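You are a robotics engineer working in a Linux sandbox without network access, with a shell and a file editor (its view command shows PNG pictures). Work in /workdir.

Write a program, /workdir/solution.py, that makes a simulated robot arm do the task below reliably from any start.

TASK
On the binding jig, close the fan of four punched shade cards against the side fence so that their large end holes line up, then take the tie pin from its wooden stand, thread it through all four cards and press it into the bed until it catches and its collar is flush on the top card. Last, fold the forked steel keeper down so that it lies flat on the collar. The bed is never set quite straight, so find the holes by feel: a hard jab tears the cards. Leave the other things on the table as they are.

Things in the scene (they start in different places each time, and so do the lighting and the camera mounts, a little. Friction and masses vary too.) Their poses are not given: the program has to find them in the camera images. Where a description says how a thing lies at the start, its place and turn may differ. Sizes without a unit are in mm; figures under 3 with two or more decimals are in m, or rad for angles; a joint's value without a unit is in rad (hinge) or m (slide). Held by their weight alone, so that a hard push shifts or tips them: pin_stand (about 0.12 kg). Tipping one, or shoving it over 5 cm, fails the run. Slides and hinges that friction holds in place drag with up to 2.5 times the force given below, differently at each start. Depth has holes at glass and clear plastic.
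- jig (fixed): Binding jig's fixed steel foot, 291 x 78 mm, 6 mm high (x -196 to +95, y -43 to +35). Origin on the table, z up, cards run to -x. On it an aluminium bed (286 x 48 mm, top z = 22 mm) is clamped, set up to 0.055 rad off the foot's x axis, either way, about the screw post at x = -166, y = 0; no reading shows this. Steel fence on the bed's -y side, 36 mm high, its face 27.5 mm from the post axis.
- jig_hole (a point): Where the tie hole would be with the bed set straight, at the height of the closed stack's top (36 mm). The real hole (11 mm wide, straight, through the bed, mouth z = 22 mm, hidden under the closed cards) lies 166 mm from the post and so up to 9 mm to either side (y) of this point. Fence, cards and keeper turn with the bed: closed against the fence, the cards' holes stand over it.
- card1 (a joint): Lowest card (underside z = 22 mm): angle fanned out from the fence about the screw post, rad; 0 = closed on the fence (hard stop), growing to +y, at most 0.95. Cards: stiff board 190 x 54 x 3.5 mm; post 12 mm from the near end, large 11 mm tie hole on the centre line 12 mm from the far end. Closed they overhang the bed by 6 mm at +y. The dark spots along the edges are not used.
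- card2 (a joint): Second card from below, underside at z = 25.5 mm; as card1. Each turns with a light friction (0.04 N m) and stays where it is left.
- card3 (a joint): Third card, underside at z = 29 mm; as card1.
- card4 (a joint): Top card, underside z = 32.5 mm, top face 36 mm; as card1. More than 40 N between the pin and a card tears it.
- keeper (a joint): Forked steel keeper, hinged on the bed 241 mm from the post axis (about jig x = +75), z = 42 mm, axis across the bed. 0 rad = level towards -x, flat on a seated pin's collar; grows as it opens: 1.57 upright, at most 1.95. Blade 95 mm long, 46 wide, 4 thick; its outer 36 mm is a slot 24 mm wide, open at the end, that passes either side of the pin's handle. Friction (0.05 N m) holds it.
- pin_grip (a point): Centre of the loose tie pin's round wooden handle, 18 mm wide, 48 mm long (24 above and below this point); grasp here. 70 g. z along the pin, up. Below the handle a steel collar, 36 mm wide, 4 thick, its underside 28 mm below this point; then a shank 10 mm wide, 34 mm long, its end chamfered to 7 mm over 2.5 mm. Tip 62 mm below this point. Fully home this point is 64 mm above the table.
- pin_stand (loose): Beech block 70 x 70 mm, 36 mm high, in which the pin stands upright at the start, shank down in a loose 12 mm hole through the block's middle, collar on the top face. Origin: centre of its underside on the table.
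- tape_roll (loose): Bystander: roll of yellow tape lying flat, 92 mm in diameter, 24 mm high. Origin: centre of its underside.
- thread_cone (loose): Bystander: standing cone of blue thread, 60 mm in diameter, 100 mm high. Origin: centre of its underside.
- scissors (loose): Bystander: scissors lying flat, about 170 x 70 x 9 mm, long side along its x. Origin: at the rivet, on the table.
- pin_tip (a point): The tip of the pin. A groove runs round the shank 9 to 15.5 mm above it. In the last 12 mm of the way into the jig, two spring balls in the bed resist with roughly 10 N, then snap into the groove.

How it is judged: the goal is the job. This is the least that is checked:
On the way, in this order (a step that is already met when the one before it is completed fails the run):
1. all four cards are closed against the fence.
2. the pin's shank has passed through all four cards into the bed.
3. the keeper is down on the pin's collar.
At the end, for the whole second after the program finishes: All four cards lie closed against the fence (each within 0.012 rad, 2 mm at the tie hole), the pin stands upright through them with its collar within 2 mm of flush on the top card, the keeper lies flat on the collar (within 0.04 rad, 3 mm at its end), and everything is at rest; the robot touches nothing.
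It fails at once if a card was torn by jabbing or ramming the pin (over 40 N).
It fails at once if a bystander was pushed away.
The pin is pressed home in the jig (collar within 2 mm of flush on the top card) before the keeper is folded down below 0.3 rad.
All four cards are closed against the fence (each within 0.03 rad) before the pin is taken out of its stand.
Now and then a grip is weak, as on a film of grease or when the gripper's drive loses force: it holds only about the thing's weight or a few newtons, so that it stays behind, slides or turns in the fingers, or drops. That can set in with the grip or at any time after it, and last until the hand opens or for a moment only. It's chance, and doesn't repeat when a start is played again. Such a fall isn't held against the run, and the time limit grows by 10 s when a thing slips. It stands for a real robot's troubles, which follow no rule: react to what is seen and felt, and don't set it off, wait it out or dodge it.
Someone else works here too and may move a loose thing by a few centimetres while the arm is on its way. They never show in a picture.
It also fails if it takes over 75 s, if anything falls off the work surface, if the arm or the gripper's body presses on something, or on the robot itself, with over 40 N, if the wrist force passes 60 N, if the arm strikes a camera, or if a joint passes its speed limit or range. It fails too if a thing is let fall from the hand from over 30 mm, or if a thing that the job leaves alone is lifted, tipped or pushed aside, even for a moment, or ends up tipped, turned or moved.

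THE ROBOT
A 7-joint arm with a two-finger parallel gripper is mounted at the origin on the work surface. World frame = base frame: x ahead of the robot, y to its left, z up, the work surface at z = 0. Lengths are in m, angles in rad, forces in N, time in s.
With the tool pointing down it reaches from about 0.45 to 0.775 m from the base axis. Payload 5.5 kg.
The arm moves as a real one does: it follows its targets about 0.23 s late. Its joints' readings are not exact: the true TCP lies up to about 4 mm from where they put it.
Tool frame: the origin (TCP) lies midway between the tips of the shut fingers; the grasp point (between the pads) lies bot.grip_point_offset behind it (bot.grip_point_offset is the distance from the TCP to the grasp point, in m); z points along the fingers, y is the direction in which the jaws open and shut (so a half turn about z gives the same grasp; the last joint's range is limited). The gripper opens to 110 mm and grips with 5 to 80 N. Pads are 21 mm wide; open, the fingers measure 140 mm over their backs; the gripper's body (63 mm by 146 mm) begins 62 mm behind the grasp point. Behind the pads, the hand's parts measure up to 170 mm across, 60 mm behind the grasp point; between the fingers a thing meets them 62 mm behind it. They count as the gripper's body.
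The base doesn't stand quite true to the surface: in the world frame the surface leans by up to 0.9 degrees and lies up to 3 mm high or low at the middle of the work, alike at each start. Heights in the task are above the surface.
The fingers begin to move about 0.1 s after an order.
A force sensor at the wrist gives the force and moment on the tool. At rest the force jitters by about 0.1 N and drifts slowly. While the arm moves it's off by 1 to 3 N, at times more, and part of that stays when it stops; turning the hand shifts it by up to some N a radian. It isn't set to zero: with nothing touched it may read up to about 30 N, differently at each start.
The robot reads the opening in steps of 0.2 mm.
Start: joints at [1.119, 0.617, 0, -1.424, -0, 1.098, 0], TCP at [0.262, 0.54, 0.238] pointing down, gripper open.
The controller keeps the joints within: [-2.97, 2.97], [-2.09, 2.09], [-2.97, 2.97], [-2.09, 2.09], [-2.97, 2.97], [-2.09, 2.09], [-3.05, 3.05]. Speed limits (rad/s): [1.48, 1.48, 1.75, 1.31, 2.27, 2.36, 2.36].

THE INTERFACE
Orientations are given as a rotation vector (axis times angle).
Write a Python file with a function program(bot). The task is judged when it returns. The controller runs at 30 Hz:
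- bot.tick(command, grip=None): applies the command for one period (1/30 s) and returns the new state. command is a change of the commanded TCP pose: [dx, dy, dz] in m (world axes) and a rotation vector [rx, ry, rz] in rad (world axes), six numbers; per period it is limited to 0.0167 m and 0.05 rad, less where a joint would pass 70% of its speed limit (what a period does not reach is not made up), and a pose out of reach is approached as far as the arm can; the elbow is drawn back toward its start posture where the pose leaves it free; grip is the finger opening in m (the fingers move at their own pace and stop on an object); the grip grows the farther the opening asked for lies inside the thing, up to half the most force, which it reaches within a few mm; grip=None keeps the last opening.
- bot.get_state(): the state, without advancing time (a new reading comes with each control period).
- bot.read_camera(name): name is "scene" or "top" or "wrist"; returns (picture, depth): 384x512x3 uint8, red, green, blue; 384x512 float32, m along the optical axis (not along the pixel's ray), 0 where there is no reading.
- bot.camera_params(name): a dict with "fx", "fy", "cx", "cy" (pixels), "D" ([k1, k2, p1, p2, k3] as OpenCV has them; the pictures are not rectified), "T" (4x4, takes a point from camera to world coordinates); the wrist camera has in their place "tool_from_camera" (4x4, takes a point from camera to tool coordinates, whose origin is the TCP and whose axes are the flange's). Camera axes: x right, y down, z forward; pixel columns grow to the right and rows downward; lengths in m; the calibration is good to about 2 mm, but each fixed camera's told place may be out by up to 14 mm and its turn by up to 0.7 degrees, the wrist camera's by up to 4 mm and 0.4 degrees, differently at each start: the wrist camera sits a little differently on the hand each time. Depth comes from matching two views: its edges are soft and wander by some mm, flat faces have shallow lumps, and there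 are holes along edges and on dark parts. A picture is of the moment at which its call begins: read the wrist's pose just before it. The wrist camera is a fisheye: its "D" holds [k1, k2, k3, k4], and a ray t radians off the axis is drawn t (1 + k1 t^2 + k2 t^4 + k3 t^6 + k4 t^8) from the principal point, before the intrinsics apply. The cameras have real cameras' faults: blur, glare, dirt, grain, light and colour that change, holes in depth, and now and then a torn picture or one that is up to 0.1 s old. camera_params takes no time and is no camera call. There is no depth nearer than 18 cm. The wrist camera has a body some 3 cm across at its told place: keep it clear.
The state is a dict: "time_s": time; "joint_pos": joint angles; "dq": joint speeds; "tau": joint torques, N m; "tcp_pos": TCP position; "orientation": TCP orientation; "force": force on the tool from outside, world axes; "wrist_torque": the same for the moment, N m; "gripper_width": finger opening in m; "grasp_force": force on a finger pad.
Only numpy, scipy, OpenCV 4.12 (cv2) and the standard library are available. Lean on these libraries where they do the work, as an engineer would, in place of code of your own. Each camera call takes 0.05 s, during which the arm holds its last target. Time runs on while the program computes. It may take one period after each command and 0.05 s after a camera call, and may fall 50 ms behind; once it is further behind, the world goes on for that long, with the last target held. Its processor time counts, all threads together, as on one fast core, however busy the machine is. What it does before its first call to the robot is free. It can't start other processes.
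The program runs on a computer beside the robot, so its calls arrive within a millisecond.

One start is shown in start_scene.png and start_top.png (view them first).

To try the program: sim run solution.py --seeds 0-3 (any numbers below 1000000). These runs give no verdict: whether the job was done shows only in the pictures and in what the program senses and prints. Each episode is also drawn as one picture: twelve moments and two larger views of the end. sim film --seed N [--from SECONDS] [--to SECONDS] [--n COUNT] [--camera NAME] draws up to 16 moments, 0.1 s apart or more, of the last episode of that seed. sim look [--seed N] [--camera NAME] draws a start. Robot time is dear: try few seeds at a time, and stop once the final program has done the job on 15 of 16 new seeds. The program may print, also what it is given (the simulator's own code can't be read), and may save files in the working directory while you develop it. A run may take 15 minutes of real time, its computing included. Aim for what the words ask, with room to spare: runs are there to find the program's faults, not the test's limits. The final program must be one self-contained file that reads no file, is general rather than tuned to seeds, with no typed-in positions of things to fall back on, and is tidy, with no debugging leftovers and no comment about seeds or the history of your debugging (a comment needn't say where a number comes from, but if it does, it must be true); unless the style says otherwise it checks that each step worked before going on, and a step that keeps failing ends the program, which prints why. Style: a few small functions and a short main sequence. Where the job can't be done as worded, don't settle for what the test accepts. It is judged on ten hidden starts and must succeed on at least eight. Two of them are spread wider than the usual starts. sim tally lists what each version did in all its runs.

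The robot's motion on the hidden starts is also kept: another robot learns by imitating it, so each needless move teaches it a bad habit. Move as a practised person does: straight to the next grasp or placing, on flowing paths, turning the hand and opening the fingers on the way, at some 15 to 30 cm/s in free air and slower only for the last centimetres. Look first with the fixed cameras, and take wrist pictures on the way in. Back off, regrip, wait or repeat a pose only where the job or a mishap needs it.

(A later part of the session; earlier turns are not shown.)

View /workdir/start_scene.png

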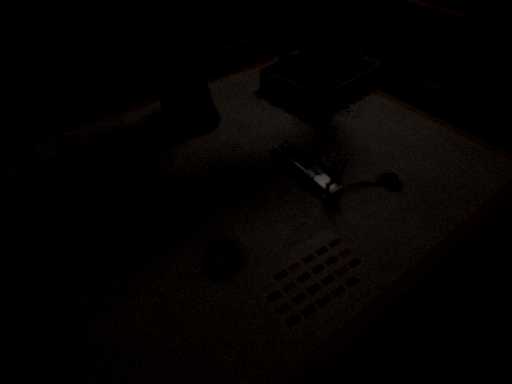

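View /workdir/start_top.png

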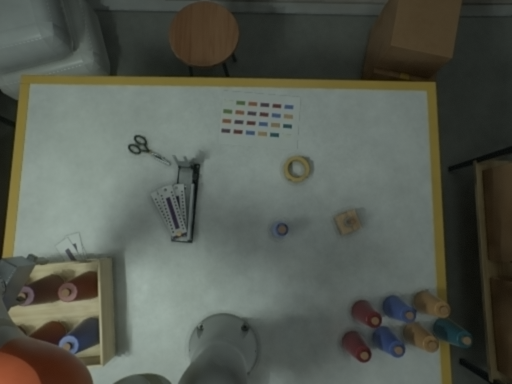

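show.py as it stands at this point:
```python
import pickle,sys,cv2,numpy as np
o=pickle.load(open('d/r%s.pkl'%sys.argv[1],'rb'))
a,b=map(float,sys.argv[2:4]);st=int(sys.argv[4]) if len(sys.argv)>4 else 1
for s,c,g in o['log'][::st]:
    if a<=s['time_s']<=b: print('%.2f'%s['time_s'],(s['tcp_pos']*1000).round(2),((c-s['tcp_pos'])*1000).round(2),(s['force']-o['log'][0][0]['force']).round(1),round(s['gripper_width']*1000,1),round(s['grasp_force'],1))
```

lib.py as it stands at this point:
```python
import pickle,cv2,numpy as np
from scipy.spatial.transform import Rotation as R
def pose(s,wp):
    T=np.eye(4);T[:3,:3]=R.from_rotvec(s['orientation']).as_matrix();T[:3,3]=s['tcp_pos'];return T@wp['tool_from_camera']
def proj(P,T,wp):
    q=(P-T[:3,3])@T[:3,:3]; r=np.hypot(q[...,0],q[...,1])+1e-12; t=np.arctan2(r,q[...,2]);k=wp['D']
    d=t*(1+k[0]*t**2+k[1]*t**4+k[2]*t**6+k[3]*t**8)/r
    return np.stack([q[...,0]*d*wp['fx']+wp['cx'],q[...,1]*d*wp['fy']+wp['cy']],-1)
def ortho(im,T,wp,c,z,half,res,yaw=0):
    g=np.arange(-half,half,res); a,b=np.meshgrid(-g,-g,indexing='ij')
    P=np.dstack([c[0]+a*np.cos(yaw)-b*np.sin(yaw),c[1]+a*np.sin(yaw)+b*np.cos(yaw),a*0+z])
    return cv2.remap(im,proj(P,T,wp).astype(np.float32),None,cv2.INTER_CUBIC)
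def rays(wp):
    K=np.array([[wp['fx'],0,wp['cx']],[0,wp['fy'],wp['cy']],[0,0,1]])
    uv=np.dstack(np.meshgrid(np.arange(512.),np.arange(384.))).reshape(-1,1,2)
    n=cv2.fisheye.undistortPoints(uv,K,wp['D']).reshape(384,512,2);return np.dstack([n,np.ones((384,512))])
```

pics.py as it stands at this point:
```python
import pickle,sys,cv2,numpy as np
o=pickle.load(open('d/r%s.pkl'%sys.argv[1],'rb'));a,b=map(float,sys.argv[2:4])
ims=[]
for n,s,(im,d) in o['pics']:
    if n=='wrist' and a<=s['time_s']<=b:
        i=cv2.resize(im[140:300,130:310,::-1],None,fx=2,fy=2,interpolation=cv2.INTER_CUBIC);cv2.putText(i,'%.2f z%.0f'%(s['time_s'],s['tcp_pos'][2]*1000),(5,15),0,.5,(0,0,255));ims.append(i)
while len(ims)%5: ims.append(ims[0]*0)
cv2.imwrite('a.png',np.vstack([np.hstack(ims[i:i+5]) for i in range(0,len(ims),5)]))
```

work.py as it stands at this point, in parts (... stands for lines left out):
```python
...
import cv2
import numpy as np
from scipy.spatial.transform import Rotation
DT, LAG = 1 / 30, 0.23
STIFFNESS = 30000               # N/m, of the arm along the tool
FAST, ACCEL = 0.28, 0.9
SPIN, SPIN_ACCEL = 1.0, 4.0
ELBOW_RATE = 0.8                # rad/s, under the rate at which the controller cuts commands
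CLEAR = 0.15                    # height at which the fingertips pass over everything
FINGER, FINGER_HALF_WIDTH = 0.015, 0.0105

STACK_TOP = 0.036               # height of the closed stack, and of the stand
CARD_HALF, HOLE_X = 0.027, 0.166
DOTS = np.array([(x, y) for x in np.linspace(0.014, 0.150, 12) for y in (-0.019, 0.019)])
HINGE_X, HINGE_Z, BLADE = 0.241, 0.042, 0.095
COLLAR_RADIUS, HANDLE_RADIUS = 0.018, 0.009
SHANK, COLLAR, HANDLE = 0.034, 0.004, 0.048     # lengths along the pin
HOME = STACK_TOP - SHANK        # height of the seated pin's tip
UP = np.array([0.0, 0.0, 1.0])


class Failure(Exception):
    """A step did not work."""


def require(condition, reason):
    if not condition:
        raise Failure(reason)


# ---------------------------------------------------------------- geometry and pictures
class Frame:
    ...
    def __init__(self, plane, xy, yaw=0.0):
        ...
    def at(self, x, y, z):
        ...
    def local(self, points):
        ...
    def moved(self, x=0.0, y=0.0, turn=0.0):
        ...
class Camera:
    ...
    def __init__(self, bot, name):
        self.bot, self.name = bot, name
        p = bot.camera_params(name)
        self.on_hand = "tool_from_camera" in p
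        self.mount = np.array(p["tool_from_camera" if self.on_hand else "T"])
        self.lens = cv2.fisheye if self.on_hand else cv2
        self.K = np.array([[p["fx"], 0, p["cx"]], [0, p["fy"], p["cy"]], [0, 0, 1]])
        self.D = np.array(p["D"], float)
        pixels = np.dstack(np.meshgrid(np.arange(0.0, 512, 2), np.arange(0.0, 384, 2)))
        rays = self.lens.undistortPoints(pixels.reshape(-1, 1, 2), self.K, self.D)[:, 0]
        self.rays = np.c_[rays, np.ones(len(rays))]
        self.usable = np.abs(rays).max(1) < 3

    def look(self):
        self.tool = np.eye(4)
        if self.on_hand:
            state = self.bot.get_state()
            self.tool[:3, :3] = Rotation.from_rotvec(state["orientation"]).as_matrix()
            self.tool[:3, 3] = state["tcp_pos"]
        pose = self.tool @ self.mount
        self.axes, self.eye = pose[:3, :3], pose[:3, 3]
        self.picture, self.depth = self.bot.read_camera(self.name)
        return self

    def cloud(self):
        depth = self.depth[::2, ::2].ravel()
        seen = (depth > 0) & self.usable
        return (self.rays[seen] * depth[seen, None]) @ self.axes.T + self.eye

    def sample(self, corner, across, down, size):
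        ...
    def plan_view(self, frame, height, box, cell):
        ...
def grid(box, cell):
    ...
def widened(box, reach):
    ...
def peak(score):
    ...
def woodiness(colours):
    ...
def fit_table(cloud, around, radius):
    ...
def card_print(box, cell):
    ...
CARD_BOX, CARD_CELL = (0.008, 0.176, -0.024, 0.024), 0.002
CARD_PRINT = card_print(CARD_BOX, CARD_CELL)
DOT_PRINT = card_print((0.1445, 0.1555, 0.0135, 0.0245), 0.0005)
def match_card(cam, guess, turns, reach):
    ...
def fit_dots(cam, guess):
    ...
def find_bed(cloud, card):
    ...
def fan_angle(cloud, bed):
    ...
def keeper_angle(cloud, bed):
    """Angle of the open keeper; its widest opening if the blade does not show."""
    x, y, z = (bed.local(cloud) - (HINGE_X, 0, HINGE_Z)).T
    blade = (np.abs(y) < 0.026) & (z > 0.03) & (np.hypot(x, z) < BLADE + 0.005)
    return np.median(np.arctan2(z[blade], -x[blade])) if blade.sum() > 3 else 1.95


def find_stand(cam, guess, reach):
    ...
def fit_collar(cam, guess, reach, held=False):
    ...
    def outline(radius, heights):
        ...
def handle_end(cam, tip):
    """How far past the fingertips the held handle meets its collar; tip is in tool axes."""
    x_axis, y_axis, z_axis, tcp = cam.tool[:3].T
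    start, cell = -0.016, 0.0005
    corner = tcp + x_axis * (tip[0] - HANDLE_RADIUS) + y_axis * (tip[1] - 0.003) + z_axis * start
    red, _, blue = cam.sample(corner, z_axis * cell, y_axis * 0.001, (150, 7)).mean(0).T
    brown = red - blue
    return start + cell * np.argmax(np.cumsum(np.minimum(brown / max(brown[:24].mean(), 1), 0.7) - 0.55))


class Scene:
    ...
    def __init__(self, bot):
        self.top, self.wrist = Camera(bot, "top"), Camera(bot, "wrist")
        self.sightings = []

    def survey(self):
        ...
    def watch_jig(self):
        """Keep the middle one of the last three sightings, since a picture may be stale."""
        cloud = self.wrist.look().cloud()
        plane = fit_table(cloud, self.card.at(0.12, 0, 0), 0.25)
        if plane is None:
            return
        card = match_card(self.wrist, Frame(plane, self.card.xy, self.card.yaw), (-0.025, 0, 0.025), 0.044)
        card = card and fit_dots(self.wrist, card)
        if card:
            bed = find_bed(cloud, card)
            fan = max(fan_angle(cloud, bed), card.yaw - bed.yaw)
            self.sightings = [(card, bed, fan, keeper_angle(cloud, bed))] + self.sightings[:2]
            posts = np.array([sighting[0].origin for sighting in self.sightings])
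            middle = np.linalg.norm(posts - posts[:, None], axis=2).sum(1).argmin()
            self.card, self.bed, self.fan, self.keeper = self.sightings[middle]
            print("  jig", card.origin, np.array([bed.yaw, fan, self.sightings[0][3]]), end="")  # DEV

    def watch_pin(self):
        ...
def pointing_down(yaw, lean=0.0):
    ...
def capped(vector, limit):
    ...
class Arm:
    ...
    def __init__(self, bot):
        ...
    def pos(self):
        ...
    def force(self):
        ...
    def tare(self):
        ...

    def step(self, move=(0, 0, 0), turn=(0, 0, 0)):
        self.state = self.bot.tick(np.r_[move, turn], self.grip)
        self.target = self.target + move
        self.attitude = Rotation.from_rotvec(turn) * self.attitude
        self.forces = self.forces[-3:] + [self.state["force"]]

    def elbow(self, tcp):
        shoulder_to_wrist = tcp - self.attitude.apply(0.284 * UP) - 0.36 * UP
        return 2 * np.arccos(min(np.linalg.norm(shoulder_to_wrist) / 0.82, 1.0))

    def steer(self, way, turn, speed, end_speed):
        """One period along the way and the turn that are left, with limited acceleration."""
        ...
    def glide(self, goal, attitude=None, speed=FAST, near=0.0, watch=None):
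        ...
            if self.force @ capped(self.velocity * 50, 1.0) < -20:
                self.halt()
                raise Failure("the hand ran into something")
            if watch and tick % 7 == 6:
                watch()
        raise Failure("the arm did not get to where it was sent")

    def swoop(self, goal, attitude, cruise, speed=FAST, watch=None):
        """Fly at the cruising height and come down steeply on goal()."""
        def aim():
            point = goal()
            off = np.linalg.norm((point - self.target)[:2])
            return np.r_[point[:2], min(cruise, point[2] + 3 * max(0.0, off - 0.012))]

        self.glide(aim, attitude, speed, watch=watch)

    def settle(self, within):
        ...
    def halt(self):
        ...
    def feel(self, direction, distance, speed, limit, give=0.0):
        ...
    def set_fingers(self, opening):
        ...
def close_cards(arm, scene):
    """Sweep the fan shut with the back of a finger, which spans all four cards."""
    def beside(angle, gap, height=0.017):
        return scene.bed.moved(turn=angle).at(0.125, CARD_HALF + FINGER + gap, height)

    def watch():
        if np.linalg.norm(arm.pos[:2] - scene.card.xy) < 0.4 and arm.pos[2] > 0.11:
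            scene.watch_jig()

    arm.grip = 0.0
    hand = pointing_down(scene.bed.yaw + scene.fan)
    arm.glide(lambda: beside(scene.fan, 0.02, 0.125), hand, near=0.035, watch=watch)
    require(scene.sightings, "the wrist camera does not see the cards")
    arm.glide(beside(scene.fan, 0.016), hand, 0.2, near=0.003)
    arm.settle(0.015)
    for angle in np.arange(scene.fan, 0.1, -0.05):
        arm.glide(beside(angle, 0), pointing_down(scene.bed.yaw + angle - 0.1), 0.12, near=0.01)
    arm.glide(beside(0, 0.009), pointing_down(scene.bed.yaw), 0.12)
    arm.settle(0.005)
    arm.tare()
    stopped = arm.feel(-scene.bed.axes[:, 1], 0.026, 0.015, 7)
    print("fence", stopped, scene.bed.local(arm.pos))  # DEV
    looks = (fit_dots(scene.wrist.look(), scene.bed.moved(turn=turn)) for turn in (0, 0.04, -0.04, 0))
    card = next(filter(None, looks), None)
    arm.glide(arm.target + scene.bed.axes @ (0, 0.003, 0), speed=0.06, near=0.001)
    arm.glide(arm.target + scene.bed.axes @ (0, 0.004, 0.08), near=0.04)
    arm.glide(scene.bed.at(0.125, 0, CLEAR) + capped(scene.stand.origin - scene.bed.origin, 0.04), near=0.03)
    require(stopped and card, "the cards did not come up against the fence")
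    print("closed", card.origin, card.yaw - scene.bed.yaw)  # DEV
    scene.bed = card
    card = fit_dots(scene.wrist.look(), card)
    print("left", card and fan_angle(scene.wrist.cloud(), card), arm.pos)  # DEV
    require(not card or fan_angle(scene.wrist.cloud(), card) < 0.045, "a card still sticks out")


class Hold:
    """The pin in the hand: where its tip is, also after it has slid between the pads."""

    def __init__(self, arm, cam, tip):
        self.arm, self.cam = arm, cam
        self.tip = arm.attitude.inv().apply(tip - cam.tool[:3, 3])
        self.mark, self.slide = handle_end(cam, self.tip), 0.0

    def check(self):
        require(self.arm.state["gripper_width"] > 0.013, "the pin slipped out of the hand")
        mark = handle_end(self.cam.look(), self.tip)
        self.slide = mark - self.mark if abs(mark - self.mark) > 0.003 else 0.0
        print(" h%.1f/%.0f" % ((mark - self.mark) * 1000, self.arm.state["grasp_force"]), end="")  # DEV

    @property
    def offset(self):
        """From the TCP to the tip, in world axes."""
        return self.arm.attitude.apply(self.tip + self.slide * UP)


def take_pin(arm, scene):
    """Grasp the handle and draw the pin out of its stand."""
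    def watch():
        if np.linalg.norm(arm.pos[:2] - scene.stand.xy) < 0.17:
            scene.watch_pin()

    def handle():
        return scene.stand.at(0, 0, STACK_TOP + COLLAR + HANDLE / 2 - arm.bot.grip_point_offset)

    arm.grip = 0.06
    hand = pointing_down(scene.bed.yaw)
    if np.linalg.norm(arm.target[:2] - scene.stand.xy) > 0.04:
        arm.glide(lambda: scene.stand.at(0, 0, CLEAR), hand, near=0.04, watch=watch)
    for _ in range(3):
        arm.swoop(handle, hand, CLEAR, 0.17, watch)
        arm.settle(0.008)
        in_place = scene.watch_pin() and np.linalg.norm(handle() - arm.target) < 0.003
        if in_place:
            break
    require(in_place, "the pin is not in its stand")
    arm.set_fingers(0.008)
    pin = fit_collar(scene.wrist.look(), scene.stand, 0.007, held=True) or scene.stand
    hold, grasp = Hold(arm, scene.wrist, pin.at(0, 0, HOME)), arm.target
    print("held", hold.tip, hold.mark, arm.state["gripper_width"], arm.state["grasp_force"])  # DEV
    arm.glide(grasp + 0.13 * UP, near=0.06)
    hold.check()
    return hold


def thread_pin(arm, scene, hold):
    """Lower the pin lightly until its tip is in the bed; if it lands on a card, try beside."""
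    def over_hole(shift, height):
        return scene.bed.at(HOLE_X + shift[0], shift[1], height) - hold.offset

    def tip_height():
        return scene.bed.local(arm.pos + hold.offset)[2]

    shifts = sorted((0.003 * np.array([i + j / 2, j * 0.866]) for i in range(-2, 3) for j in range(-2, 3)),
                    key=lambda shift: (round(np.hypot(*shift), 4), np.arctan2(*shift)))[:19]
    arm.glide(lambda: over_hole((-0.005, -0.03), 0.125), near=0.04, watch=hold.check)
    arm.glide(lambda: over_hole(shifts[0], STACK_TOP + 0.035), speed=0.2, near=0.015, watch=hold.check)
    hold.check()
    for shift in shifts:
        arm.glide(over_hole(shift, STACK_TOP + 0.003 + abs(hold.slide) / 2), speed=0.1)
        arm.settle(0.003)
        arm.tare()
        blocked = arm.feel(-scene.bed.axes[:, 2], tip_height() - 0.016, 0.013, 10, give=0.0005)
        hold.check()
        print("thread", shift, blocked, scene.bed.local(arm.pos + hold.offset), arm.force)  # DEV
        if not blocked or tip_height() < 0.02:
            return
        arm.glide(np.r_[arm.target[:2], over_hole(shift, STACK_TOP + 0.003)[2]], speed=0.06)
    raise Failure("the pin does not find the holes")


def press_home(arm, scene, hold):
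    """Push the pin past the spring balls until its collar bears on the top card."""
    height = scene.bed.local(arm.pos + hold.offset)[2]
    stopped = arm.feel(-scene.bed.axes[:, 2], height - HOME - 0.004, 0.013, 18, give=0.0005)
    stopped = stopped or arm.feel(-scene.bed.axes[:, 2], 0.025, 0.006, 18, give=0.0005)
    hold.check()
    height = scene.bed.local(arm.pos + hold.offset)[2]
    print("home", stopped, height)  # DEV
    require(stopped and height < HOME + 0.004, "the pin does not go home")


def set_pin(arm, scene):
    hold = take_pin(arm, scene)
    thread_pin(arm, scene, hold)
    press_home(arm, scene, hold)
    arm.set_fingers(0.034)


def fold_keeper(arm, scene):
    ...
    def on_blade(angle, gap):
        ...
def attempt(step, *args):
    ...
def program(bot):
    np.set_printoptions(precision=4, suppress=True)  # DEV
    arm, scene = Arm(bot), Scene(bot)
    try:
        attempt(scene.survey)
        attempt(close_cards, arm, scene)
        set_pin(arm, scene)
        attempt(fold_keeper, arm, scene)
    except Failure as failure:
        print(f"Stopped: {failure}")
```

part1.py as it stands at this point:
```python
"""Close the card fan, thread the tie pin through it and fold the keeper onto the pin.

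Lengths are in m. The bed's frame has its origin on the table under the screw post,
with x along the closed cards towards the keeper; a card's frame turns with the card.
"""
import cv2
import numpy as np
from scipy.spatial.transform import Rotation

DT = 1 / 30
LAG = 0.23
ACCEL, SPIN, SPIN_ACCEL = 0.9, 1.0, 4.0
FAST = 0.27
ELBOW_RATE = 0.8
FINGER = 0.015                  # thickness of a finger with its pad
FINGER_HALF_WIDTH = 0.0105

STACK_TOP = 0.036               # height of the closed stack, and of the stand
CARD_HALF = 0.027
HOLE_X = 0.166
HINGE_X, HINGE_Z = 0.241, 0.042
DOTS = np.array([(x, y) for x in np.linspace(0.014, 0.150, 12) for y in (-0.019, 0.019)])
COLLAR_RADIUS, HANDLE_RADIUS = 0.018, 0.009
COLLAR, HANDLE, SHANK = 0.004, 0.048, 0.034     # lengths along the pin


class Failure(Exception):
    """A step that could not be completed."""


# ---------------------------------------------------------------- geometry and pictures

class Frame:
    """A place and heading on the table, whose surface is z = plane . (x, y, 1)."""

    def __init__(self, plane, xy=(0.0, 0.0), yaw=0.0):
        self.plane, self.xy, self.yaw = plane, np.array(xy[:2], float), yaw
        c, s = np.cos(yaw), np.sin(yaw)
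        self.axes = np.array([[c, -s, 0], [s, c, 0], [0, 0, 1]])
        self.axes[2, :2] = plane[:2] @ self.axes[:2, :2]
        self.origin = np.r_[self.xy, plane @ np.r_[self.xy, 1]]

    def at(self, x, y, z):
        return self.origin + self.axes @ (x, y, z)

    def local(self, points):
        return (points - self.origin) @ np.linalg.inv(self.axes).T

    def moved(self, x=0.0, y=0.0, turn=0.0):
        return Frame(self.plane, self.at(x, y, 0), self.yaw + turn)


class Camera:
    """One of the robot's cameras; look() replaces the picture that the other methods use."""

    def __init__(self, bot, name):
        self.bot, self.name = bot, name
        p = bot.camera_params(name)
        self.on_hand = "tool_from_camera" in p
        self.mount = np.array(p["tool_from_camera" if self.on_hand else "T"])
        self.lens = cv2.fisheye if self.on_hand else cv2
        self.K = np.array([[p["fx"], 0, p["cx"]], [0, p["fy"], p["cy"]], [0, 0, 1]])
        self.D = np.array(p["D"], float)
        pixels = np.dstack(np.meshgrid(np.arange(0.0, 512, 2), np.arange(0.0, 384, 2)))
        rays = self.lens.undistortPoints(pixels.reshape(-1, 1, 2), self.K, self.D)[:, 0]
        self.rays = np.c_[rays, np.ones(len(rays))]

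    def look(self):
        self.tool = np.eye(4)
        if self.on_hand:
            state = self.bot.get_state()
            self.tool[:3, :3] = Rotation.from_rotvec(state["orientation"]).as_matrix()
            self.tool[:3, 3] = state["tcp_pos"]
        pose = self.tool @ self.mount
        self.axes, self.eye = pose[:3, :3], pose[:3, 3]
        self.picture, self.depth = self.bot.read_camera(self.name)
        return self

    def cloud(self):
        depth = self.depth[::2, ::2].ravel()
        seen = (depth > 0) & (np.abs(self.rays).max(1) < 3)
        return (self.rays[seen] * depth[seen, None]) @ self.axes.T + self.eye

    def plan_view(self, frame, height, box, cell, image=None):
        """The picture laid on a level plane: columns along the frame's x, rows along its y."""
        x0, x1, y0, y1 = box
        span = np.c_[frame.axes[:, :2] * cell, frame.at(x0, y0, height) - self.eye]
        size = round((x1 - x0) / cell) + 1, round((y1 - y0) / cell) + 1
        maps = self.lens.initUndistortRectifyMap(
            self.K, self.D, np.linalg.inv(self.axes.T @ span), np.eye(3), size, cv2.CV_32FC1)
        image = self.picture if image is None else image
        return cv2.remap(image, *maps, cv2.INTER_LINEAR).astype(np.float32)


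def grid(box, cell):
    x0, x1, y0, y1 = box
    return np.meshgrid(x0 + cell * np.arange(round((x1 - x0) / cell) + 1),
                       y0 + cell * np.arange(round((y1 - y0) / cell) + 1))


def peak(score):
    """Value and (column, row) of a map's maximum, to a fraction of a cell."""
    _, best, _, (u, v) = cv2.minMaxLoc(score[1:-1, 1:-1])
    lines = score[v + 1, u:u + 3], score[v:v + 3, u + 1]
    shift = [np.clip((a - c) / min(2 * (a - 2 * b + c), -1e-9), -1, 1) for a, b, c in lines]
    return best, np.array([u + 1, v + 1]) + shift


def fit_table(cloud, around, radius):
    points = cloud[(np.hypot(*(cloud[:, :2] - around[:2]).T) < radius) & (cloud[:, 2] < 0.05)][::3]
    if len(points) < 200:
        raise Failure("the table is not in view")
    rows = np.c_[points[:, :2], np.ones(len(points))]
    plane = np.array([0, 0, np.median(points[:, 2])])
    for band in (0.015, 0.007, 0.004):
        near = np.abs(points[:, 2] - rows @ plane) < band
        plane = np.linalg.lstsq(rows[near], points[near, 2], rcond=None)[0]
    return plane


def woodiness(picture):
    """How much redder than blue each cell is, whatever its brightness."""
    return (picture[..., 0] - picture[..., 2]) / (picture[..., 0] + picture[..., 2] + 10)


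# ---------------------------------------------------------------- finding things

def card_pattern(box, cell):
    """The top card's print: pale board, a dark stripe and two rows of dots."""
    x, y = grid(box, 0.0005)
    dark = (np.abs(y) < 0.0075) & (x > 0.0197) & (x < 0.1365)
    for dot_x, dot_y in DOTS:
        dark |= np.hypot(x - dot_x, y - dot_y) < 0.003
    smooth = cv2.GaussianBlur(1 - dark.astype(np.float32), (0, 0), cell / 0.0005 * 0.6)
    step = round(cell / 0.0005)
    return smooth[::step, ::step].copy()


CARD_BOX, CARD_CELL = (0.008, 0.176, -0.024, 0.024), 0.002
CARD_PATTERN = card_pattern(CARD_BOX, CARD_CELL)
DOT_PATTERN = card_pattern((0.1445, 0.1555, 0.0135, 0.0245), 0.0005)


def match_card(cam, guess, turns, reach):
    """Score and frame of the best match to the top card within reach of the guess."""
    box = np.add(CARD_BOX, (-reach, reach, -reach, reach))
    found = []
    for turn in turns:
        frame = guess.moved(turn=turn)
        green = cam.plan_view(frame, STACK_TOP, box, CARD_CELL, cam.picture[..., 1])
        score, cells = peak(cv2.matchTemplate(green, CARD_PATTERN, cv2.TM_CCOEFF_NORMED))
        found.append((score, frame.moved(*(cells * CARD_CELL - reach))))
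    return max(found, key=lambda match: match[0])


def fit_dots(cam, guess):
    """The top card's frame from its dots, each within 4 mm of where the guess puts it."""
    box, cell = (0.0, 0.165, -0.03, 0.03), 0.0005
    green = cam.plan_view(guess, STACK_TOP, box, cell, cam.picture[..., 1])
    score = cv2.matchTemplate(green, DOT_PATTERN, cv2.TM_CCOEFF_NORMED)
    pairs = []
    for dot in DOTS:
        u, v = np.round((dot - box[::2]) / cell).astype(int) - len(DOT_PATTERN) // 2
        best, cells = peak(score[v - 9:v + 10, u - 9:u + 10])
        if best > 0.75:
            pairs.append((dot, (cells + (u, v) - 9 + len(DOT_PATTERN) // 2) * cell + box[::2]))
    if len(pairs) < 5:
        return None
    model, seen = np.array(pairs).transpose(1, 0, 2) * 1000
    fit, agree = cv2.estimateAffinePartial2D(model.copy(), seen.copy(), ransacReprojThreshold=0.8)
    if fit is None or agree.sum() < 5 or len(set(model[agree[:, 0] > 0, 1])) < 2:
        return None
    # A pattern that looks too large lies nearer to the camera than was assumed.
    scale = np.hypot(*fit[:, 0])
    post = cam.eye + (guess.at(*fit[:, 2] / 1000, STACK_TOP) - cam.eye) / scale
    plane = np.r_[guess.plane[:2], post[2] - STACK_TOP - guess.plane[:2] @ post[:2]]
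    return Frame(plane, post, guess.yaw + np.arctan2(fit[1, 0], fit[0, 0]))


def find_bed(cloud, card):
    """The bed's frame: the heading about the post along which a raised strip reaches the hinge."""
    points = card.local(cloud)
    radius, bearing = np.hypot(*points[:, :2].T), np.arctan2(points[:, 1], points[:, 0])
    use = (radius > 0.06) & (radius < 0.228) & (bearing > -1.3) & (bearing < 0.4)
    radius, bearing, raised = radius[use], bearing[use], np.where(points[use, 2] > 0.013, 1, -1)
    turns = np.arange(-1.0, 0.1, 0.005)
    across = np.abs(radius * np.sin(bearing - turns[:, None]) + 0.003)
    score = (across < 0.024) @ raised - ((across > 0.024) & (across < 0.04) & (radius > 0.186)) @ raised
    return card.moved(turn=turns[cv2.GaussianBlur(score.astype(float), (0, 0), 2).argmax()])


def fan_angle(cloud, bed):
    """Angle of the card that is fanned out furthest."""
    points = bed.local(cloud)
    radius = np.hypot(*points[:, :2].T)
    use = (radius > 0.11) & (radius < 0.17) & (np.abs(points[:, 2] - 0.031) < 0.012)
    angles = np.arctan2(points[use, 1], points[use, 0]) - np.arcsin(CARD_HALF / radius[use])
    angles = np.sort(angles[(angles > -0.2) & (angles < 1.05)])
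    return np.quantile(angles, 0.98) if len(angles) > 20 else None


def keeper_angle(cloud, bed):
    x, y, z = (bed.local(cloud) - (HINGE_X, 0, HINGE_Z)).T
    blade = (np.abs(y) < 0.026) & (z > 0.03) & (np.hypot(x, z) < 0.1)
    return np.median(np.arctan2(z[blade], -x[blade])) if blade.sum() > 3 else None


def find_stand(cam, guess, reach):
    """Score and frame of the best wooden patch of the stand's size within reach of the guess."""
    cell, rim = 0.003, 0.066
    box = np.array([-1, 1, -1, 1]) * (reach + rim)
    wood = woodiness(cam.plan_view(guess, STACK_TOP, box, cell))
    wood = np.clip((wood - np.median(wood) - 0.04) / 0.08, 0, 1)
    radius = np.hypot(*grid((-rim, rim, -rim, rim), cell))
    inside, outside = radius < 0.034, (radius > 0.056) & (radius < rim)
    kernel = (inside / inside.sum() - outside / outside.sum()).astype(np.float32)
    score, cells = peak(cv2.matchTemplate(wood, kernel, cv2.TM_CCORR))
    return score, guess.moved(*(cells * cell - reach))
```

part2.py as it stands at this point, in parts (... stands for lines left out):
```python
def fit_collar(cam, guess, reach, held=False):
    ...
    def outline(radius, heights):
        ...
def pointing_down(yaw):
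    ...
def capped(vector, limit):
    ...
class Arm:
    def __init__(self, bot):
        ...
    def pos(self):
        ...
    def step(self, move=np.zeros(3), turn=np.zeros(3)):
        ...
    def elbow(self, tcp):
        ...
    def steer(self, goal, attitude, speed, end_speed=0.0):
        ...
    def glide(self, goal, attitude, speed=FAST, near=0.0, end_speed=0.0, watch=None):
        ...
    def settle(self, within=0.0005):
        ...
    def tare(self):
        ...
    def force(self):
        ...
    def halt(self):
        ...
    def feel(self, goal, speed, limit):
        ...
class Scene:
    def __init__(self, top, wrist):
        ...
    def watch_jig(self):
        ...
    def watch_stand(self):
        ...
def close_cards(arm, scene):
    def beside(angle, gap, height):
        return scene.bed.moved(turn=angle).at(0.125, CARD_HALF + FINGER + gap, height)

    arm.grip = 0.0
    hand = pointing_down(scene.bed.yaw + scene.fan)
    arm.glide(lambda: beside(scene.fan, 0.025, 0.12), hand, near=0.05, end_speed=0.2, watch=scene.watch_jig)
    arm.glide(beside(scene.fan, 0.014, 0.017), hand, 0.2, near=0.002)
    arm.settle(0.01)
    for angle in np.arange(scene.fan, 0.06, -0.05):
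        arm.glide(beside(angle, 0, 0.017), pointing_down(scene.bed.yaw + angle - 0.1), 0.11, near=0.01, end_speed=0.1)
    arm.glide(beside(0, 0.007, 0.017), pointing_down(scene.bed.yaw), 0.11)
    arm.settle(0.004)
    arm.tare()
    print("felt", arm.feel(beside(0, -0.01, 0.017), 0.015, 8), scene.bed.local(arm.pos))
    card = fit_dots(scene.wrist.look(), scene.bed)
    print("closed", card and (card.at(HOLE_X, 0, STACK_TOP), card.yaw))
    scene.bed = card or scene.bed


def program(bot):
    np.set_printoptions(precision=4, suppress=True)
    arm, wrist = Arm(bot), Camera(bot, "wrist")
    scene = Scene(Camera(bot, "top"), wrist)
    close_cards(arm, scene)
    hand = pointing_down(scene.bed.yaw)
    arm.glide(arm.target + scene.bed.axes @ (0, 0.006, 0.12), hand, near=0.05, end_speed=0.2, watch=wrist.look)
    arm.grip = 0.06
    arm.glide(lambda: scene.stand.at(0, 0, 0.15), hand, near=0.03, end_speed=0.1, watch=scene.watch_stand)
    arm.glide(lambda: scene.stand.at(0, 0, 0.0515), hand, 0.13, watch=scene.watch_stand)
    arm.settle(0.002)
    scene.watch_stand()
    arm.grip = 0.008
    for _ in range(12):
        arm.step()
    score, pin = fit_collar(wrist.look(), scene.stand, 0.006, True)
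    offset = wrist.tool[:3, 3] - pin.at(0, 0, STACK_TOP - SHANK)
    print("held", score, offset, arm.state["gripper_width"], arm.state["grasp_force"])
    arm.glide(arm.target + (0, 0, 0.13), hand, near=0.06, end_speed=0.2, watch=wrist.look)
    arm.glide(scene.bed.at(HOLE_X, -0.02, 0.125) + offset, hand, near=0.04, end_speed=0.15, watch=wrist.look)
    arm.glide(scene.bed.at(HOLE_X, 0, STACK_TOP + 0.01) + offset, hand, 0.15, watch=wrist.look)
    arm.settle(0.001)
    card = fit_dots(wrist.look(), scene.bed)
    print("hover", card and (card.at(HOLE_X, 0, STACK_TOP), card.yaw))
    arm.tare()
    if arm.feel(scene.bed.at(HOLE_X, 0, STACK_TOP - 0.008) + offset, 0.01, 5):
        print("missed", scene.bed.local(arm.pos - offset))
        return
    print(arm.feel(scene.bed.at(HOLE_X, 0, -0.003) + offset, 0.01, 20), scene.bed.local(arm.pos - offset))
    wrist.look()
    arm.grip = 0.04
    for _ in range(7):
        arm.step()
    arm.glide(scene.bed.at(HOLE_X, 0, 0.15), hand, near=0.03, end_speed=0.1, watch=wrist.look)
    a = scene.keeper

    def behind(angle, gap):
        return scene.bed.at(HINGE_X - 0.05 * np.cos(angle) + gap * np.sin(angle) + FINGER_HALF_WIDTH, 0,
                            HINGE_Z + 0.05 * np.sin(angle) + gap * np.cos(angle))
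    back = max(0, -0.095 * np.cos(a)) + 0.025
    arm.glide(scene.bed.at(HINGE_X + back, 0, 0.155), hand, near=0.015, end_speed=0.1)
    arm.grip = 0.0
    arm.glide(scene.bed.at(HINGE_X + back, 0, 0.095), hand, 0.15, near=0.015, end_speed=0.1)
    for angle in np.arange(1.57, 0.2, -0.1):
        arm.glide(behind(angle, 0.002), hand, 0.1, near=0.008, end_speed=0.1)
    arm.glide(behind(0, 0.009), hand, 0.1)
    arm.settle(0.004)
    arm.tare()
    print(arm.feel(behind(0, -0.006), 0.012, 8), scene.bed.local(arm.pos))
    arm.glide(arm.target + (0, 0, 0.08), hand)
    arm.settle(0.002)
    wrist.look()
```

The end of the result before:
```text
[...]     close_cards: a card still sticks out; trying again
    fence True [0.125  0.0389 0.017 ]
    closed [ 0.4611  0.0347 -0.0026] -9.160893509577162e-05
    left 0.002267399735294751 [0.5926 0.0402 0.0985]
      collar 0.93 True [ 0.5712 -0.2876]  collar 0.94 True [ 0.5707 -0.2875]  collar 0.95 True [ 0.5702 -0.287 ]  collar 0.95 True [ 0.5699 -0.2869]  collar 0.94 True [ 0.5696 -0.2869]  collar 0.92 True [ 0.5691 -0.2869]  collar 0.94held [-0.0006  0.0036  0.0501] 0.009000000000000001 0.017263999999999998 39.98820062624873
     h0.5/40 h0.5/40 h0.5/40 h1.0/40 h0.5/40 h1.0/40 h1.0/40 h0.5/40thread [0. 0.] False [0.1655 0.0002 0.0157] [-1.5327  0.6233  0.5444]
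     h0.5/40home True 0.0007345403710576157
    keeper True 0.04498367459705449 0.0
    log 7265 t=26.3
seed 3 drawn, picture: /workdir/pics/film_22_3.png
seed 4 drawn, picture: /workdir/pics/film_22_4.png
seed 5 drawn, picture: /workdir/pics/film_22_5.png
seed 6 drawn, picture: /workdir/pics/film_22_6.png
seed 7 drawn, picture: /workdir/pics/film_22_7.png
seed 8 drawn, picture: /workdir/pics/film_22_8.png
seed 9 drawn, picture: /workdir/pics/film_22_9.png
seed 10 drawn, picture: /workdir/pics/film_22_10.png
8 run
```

```bash
cd /workdir; python3 show.py 0754 8.9 10; cat > t5.py <<'E'
import pickle
from work import *
class C:
    def camera_params(s,n): return o['par'][n]
    def read_camera(s,n): return s.p[2]
    def get_state(s): return s.p[1]
ims=[]
for k in ('0036','1726','7265'):
  o=pickle.load(open('d/r%s.pkl'%k,'rb'));b=C();cam=Camera(b,'wrist')
  for b.p in o['pics']:
    if b.p[0]=='wrist' and b.p[1]['time_s']>4.5 and .09<b.p[1]['tcp_pos'][2]<.11: break
  cam.look();d=cam.depth
  from lib import rays
  P=(rays(o['par']['wrist'])*d[...,None])@cam.axes.T+cam.eye
  v=cv2.applyColorMap(np.clip((P[...,2]+.01)/.08*255,0,255).astype(np.uint8),cv2.COLORMAP_TURBO);v[d==0]=0
  ims.append(cv2.resize(np.vstack([cam.picture[100:300,130:330,::-1],v[100:300,130:330]]),None,fx=2.5,fy=2.5,interpolation=0))
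cv2.imwrite('b.png',np.hstack(ims))
E
python3 t5.py; python3 pics.py 0754 8.7 12
```

View /workdir/b.png

View /workdir/a.png

```text
8.90 [ 422.23 -317.44   57.59] [ 0.04  0.26 -1.6 ] [-0.5 -3.1 -0.2] 55.1 0.0
8.93 [ 422.24 -317.38   57.22] [ 0.03  0.19 -1.23] [-0.4 -3.1 -0.1] 45.8 0.0
8.97 [ 422.25 -317.34   56.93] [ 0.03  0.15 -0.94] [-0.3 -2.8 -0.1] 34.1 0.0
9.00 [ 422.25 -317.3    56.71] [ 0.02  0.11 -0.72] [-0.3 -2.8 -0.1] 21.8 0.0
9.03 [ 422.26 -317.31   56.55] [ 0.01  0.12 -0.56] [-0.7 -3.  -0.2] 17.3 39.9
9.07 [ 422.28 -317.26   56.47] [-0.01  0.07 -0.48] [-2.1 -1.8  9.2] 17.3 39.9
9.15 [ 422.31 -317.27   56.43] [-0.04  0.08  0.56] [-3.2 -1.2 14.4] 17.3 39.9
9.18 [ 422.31 -317.27   56.43] [-0.04  0.08  2.56] [-2.8 -1.2 13.1] 17.3 39.9
9.22 [ 422.31 -317.25   56.49] [-0.03  0.06  5.5 ] [-0.1 -3.3 -1.5] 17.3 30.0
9.25 [ 422.27 -317.21   56.7 ] [0.   0.02 9.29] [-0.6 -2.8 -1.9] 17.7 9.4
9.28 [ 422.22 -317.16   57.34] [ 0.05 -0.03 13.65] [-0.2 -3.1 -1.9] 17.7 4.7
9.32 [ 422.2  -317.13   58.51] [ 0.08 -0.06 18.48] [-0.2 -3.3 -1.7] 17.7 4.0
9.35 [ 422.18 -317.11   60.29] [ 0.09 -0.08 23.7 ] [-0.3 -3.1 -2.4] 17.9 3.8
9.38 [ 422.19 -317.11   62.75] [ 0.09 -0.08 29.24] [-0.7 -2.6 -1.7] 17.9 3.8
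9.42 [ 422.2  -317.12   65.96] [ 0.08 -0.07 35.03] [-1.1 -2.9 -2.8] 17.7 3.7
9.45 [ 422.2  -317.18   69.98] [ 7.000e-02 -1.000e-02  4.034e+01] [-1.8 -3.5 -2.7] 17.7 3.7
9.48 [ 422.29 -317.17   74.83] [-2.000e-02 -2.000e-02  4.483e+01] [-0.9 -4.6 -2.6] 17.7 3.7
9.52 [ 422.41 -317.16   80.47] [-1.400e-01 -2.000e-02  4.852e+01] [-0.5 -3.1 -1.9] 17.7 3.7
9.60 [ 422.72 -317.4    96.92] [-0.27  0.95 40.75] [-1.2 -1.5  1.4] 11.9 0.0
9.63 [ 422.82 -317.48  103.22] [-3.000e-02  2.490e+00  4.246e+01] [-0.6 -2.3  0.6] 9.8 0.0
9.67 [ 422.85 -317.4   109.39] [ 0.45  4.6  43.64] [-0.8 -2.2 -0.4] 8.9 0.0
9.70 [ 422.91 -317.13  115.69] [ 1.09  7.24 44.02] [-1.  -2.9 -0.8] 8.5 0.0
9.73 [ 423.04 -316.6   122.15] [ 1.81 10.33 43.55] [-0.8 -4.6 -1.5] 8.3 0.0
9.77 [ 423.27 -315.74  128.71] [ 2.6  13.78 42.29] [-0.3 -4.  -0.9] 8.1 0.0
9.80 [ 423.61 -314.44  135.25] [ 3.44 17.51 40.34] [-1.4 -3.8 -0.7] 8.1 0.0
```

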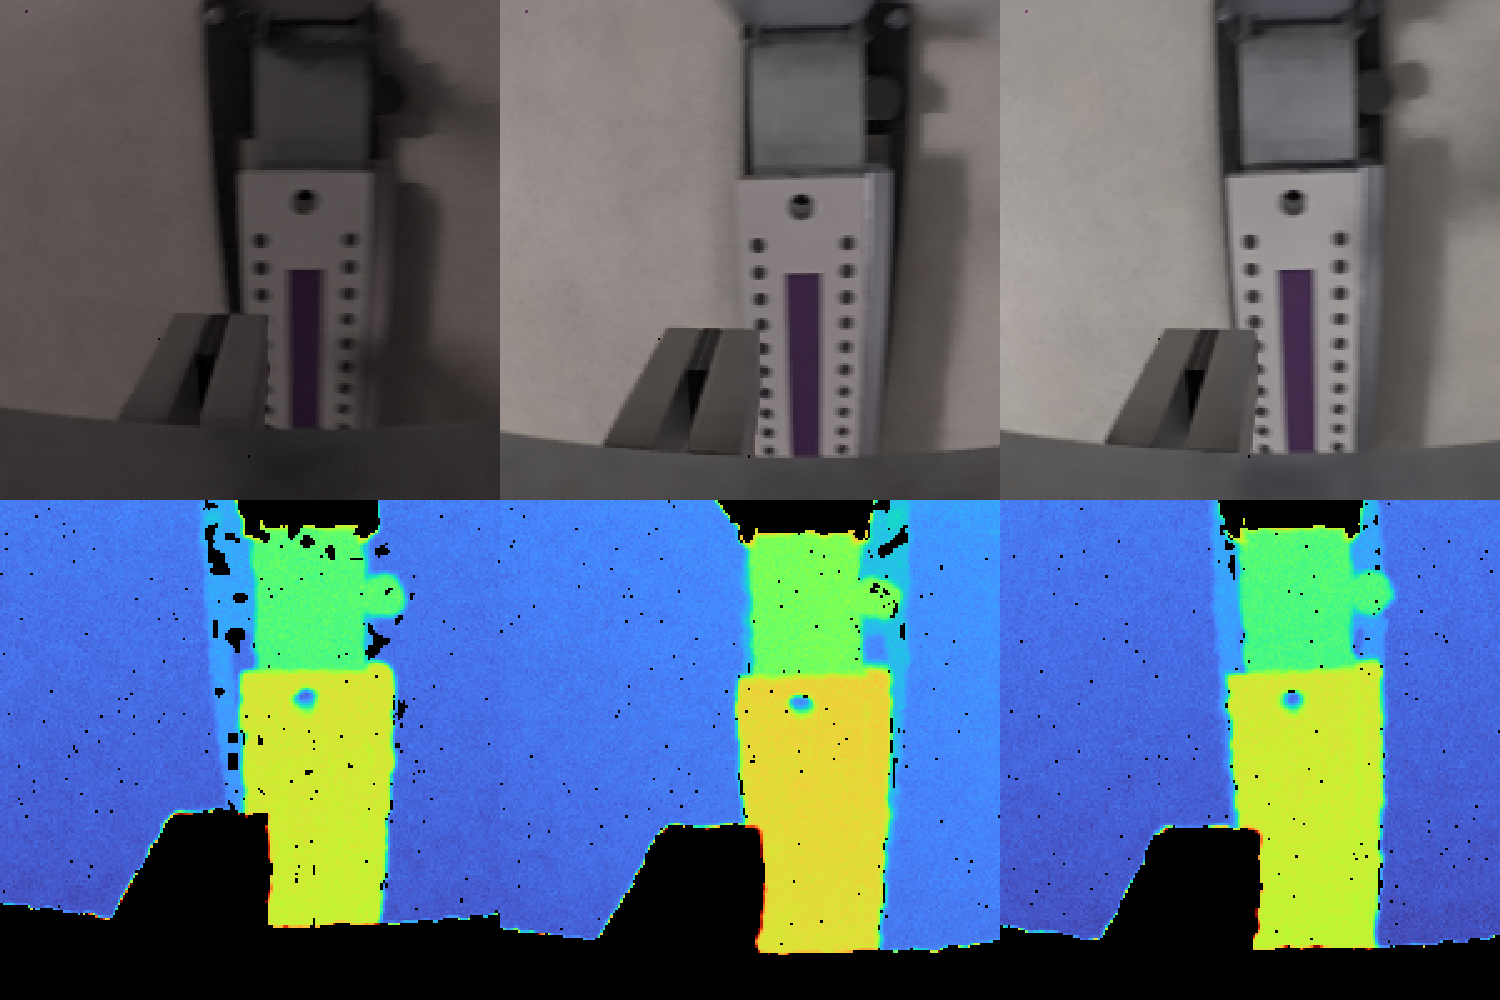

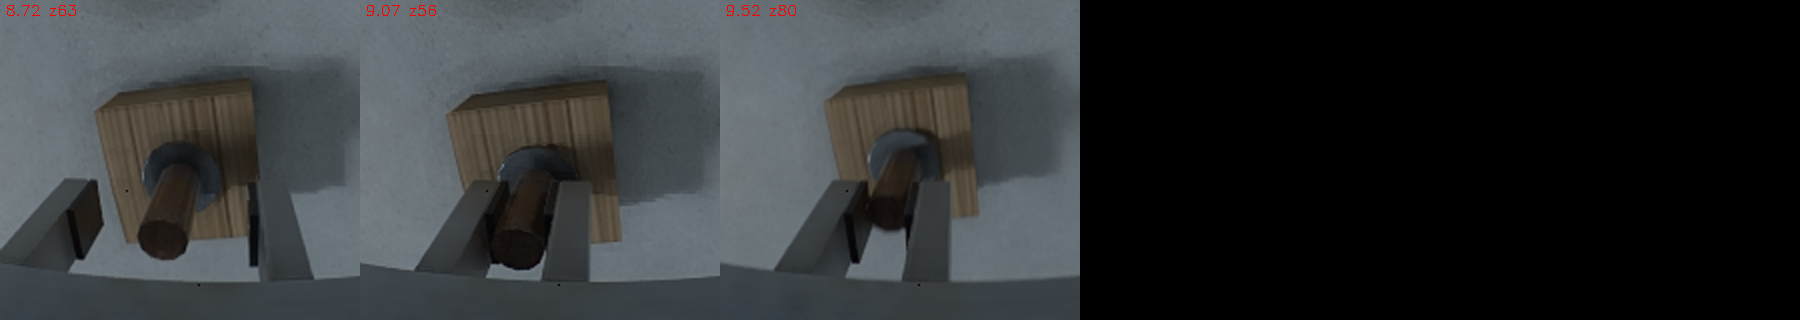

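```bash
cd /workdir; python3 - <<'E'
s=open('work.py').read()
def rep(a,b,n=1):
    global s
    assert s.count(a)==n,a
    s=s.replace(a,b)
def between(a,b,new):
    global s
    i=s.index(a);j=s.index(b,i);s=s[:i]+new+s[j:]
rep('''        depth = self.depth[::2, ::2].ravel()
        seen = (depth > 0) & self.usable
''','''        """World points of the depth picture, without the smeared rims of its larger holes."""
        whole = cv2.morphologyEx(np.uint8(self.depth > 0), cv2.MORPH_CLOSE, np.ones((7, 7)))
        depth = (self.depth * cv2.erode(whole, np.ones((5, 5))))[::2, ::2].ravel()
        seen = (depth > 0) & self.usable
''')
rep('''        self.tool = np.eye(4)
        if self.on_hand:
            state = self.bot.get_state()
''','''        state = self.bot.get_state()
        self.time, self.tool = state["time_s"], np.eye(4)
        if self.on_hand:
''')
rep('''    def cloud(self):''','''    def due(self):
        """Whether it is time for another picture along the way."""
        return self.bot.get_state()["time_s"] - self.time > 0.27

    def cloud(self):''')
rep('''        self.usable = np.abs(rays).max(1) < 3
''','''        self.usable = np.abs(rays).max(1) < 3
        self.time = -np.inf
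''')
rep('''"""Angle of the open keeper; its widest opening if the blade does not show."""''','''"""Angle of the open keeper, or None."""''')
rep("if blade.sum() > 3 else 1.95","if blade.sum() > 3 else None")
rep("        self.sightings = []\n","        self.sightings = []\n        self.keeper = KEEPER_STOP\n")
rep("HINGE_X, HINGE_Z, BLADE = 0.241, 0.042, 0.095","HINGE_X, HINGE_Z, BLADE, KEEPER_STOP = 0.241, 0.042, 0.095, 1.95")
rep("keeper_angle(cloud, bed))]","keeper_angle(cloud, bed) or self.keeper)]")
rep("    brown = red - blue\n","    sparse = cam.picture[:200:8, ::8].astype(float) + 1\n    brown = red - blue * np.median(sparse[..., 0] / sparse[..., 2])\n")
rep("0.7) - 0.55))","0.65) - 0.5))")
between("    def elbow(","    def swoop(",'''    def elbow(self, move=0.0, turn=(0, 0, 0)):
        """The elbow's angle after a change of the commanded pose."""
        wrist = self.target + move - (Rotation.from_rotvec(turn) * self.attitude).apply(0.284 * UP)
        return 2 * np.arccos(min(np.linalg.norm(wrist - 0.36 * UP) / 0.82, 1.0))

    def steer(self, way, turn, speed, end_speed):
        """One period along the way and the turn that are left, with limited acceleration."""
        move = capped(way, DT * min(speed, np.sqrt(end_speed ** 2 + 1.4 * ACCEL * np.linalg.norm(way))))
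        turn = capped(turn, DT * min(SPIN, np.sqrt(SPIN_ACCEL * np.linalg.norm(turn))))
        rate = min(1 / DT, ELBOW_RATE / (abs(self.elbow(move, turn) - self.elbow()) + 1e-9))
        self.velocity = self.velocity + capped(move * rate - self.velocity, ACCEL * DT)
        self.spin = self.spin + capped(turn * rate - self.spin, SPIN_ACCEL * DT)
        self.step(self.velocity * DT, self.spin * DT)

    def glide(self, goal, attitude=None, speed=FAST, near=0.0, watch=None):
        """Head for a point, which may be a function of what watch() sees along the way.

        With near > 0 the move ends that far short, under way, and flows into the next one.
        It also ends when watch() returns True.
        """
        attitude = self.attitude if attitude is None else attitude
        for _ in range(300):
            way = (goal() if callable(goal) else goal) - self.target
            turn = (attitude * self.attitude.inv()).as_rotvec()
            if np.linalg.norm(way) < max(near, 0.0002) and (near or np.linalg.norm(turn) < 0.001):
                return
            self.steer(way, turn, speed, speed / 2 if near else 0.0)
            if self.force @ capped(self.velocity * 50, 1.0) < -20:
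                self.halt()
                raise Failure("the hand ran into something")
            if watch and watch():
                return
        raise Failure("the arm did not get to where it was sent")

''')
rep("< 0.4 and arm.pos[2] > 0.11:","< 0.4 and arm.pos[2] > 0.11 and scene.wrist.due():")
rep("scene.stand.xy) < 0.17:","scene.stand.xy) < 0.17 and scene.wrist.due():")
between("class Hold:","def take_pin",'''class Hold:
    """The pin in the hand: where its tip is, also after it has slid down between the pads."""

    def __init__(self, arm, cam, tip):
        self.arm, self.cam = arm, cam
        self.tip = arm.attitude.inv().apply(tip - cam.tool[:3, 3])
        self.mark, self.slide = handle_end(cam, self.tip), 0.0

    @property
    def offset(self):
        """From the TCP to the tip, in world axes."""
        return self.arm.attitude.apply(self.tip + self.slide * UP)

    def lost(self):
        return self.arm.state["gripper_width"] < 0.013

    def weak(self):
        return self.arm.state["grasp_force"] < 15 or self.slide > 0

    def look(self):
        slide = handle_end(self.cam.look(), self.tip) - self.mark
        self.slide = slide if slide > 0.004 else 0.0
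        print(" h%.1f/%.0f" % (slide * 1000, self.arm.state["grasp_force"]), end="")  # DEV

    def watch(self):
        if self.lost():
            raise Slip("the pin fell out of the hand")
        if self.cam.due():
            self.look()


''')
rep('''def require(''','''class Slip(Failure):
    """The pin is no longer in the hand."""


def require(''')
rep('''        arm.settle(0.008)
''','''        arm.settle(0.004)
''')
rep("HANDLE / 2 - arm.bot.grip_point_offset)","HANDLE / 2 - arm.bot.grip_point_offset - 0.002)")
rep('''    arm.set_fingers(0.008)
''','''    arm.halt()
    arm.set_fingers(0.008)
''')
rep('''    arm.glide(grasp + 0.13 * UP, near=0.06)
    hold.check()
''','''    arm.tare()
    arm.glide(grasp + 0.13 * UP, near=0.06, watch=hold.weak)
    hold.look()
    if hold.weak():
        arm.halt()
        hold.look()
        if not hold.lost():
            arm.feel(-UP, arm.pos[2] - grasp[2] - hold.slide, 0.02, 5)
        arm.set_fingers(0.06)
        raise Slip("the grip is too weak")
''')
rep("watch=hold.check","watch=hold.watch",2)
rep('''    hold.check()
    for shift''','''    hold.look()
    for shift''')
rep("STACK_TOP + 0.003 + abs(hold.slide) / 2), speed=0.1)","STACK_TOP + 0.003 + hold.slide / 3), speed=0.1)")
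rep("hold.check()","hold.watch()",2)
rep("[:, 2], 0.025, 0.006","[:, 2], 0.05, 0.006")
rep("        set_pin(arm, scene)\n","        attempt(set_pin, arm, scene)\n")
open('work.py','w').write(s)
E
cat >> t4.py <<'E'
E
python3 - <<'E'
import pickle
from work import *
np.set_printoptions(precision=1,suppress=True,linewidth=220)
class C:
    def camera_params(s,n): return o['par'][n]
    def read_camera(s,n): return s.p[2]
    def get_state(s): return s.p[1]
for k,ty in (('3376',0),('5825',.0036),('4118',0),('6224',.001),('8522',.001),('0754',.0014),('3579',-.0008),('5318',-.0014),('7265',.0036),('0036',0),('1726',0)):
  o=pickle.load(open('d/r%s.pkl'%k,'rb'));b=C();cam=Camera(b,'wrist');r=[];K=[];F=[]
  b.p=o['pics'][0];sc=Scene(b);sc.survey()
  for b.p in o['pics'][1:]:
    if b.p[1]['grasp_force']>30: r.append(handle_end(cam.look(),(-.0004,ty,.05)))
    if b.p[1]['time_s']<3.2 and b.p[1]['tcp_pos'][2]>.11:
        import io,contextlib
        with contextlib.redirect_stdout(io.StringIO()): sc.watch_jig()
        K.append(keeper_angle(sc.wrist.cloud(),sc.bed))
    if 4.5<b.p[1]['time_s']<7 and .09<b.p[1]['tcp_pos'][2]<.11:
        cam.look();c=[fit_dots(cam,sc.bed.moved(turn=t)) for t in (.02,0)];c=c[0] or c[1];F.append(c and round(fan_angle(cam.cloud(),c),3))
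  print(k,np.array(r)*1000,[k and round(float(k),2) for k in K],F,(o['log'][-1][1]-o['log'][-1][0]['tcp_pos'])*1000)
E
```

```text
3376 [7.  7.5 6.5 7.  7.  6.5 7.  6.5 7.  7.  8. ] [1.77, 1.58, 1.72, 1.77, 1.75, 1.71, 1.71] [np.float64(0.002)] [-0.1  0.   2. ]
5825 [ 9.   9.   9.5  9.5 10.  10.  10.   9.5  9.5  9.   9. ] [1.4, 1.42, 1.41, 1.39] [np.float64(0.002)] [-0.3 -0.1 -0.4]
4118 [ 9.5  9.5 10.  10.5 10.5  9.5  9.5  9.5 10.5] [1.4, 1.58, 1.57, 1.54] [np.float64(0.0)] [-0.3 -0.  -0.4]
6224 [ 8.5  8.5 10.  10.  10.  10.  10.   9.5 10. ] [1.49, 1.47, 1.47] [np.float64(-0.0)] [-0.1  0.   1.6]
8522 [ 9.5 10.  10.5 10.  10.5 10.  10.5 10.5 10.5 10.5] [1.59, 1.6, 1.6] [np.float64(0.003)] [-0.1  0.   1.6]
0754 [8.] [1.56, 1.53, 1.56, 1.54, 1.54] [np.float64(0.002)] [ 3.4 17.5 40.3]
3579 [ 9.5  9.5 10.  10.   9.5  8.   8.5  8.   9.5  9. ] [1.41, 1.44, 1.46, 1.42] [np.float64(0.0)] [-0.1 -0.   1.6]
5318 [ 9.5  9.5 10.  10.  10.  10.  10.  10.  10.  10.  10.   9.5] [1.55, 1.54, 1.53, 1.5] [np.float64(0.002)] [-0.1 -0.   1.6]
7265 [ 9.5 10.  10.  10.  10.5 10.  10.5 10.5 10.  10. ] [1.78, 1.78, 1.77, 1.78] [np.float64(0.005)] [-0.1  0.   1.6]
0036 [] [1.78, 1.71, 1.72, None, None] [np.float64(-0.0)] [  0.3 -42.7  36.2]
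1726 [] [1.59, 1.6, 1.57, 1.53] [np.float64(0.003)] [ 16.1 -37.7  38. ]
```

```bash
cd /workdir; cat > drop.py <<'E'

def _fault(s,g):
    if not s.log: return g
    st=s.log[-1][0]
    if st['grasp_force']>35 and not hasattr(s,'p0'): s.p0=st['tcp_pos']
    if hasattr(s,'p0') and not hasattr(s,'t0') and np.linalg.norm((st['tcp_pos']-s.p0)[:2])>0.07: s.t0=st['time_s']
    if hasattr(s,'t0') and st['time_s']<s.t0+.3: return 0.0195
    return g
E
cat > tail.py <<'E'

def _program(bot):
    arm, scene = Arm(bot), Scene(bot)
    scene.survey();close_cards(arm,scene)
    try: set_pin(arm,scene)
    except Slip:
        arm.halt();arm.grip=.05
        for i in range(10):
            scene.wrist.look()
            for _ in range(7): arm.step()
        scene.top.look()
E
cat work.py rec.py drop.py tail.py > dev.py; sim run dev.py --seeds 8-9 | cut -c1-200
```

```text
seed 8: ran (13.44 s, 0.12 s of it while the program computed)
  peaks (forces smoothed over 0.04 s; joint_speed as a share of its limit): {'wrist_N': 10.11, 'joint_speed': 0.33}
  printed:
      jig [ 0.47369079 -0.00919042  0.00052847] [0.13244634 0.35743983 1.6033418 ]  jig [ 0.47392337 -0.00909376  0.00115245] [0.13277676 0.36024043 1.56864132]  jig [ 0.47415416 -0.00926671  0.001471
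    closed [ 4.74444637e-01 -1.13314114e-02  2.65763354e-04] 0.028211460441447622
    left 0.006598459517125123 [0.59966869 0.03796305 0.10190392]
      collar 0.90 True [ 0.64539268 -0.1699316 ]  collar 0.93 True [ 0.64531152 -0.16999754]  collar 0.94 True [ 0.64497928 -0.16994052]  collar 0.97 True [ 0.64479302 -0.16956826]  collar 0.96 True [
     h1.0/13 h5.0/1log 1726 t=12.1
seed 9: ran (15.0 s, 0.12 s of it while the program computed)
  peaks (forces smoothed over 0.04 s; joint_speed as a share of its limit): {'wrist_N': 11.57, 'joint_speed': 0.34}
  printed:
      jig [ 0.42343322  0.100633   -0.00461424] [0.1518063  0.56039625 1.52176154]  jig [ 0.42288065  0.09977739 -0.00356046] [0.16412731 0.53646692 1.54017711]  jig [ 0.42235934  0.10007295 -0.002168
    closed [ 0.42092646  0.09757437 -0.00109727] 0.00460591992360454
    left -0.002156480938054066 [0.54332896 0.14511364 0.09872816]
      collar 0.91 True [ 0.5595923  -0.29939151]  collar 0.94 True [ 0.55920608 -0.29995795]  collar 0.96 True [ 0.55869759 -0.30045686]  collar 0.97 True [ 0.55819756 -0.30058334]  collar 0.97 True [
     h0.0/40 h0.5/40 h0.5/40 h0.5/40 h49.0/0log 5318 t=13.7
seed 8 drawn, picture: /workdir/pics/film_24_8.png
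seed 9 drawn, picture: /workdir/pics/film_24_9.png
2 run
```

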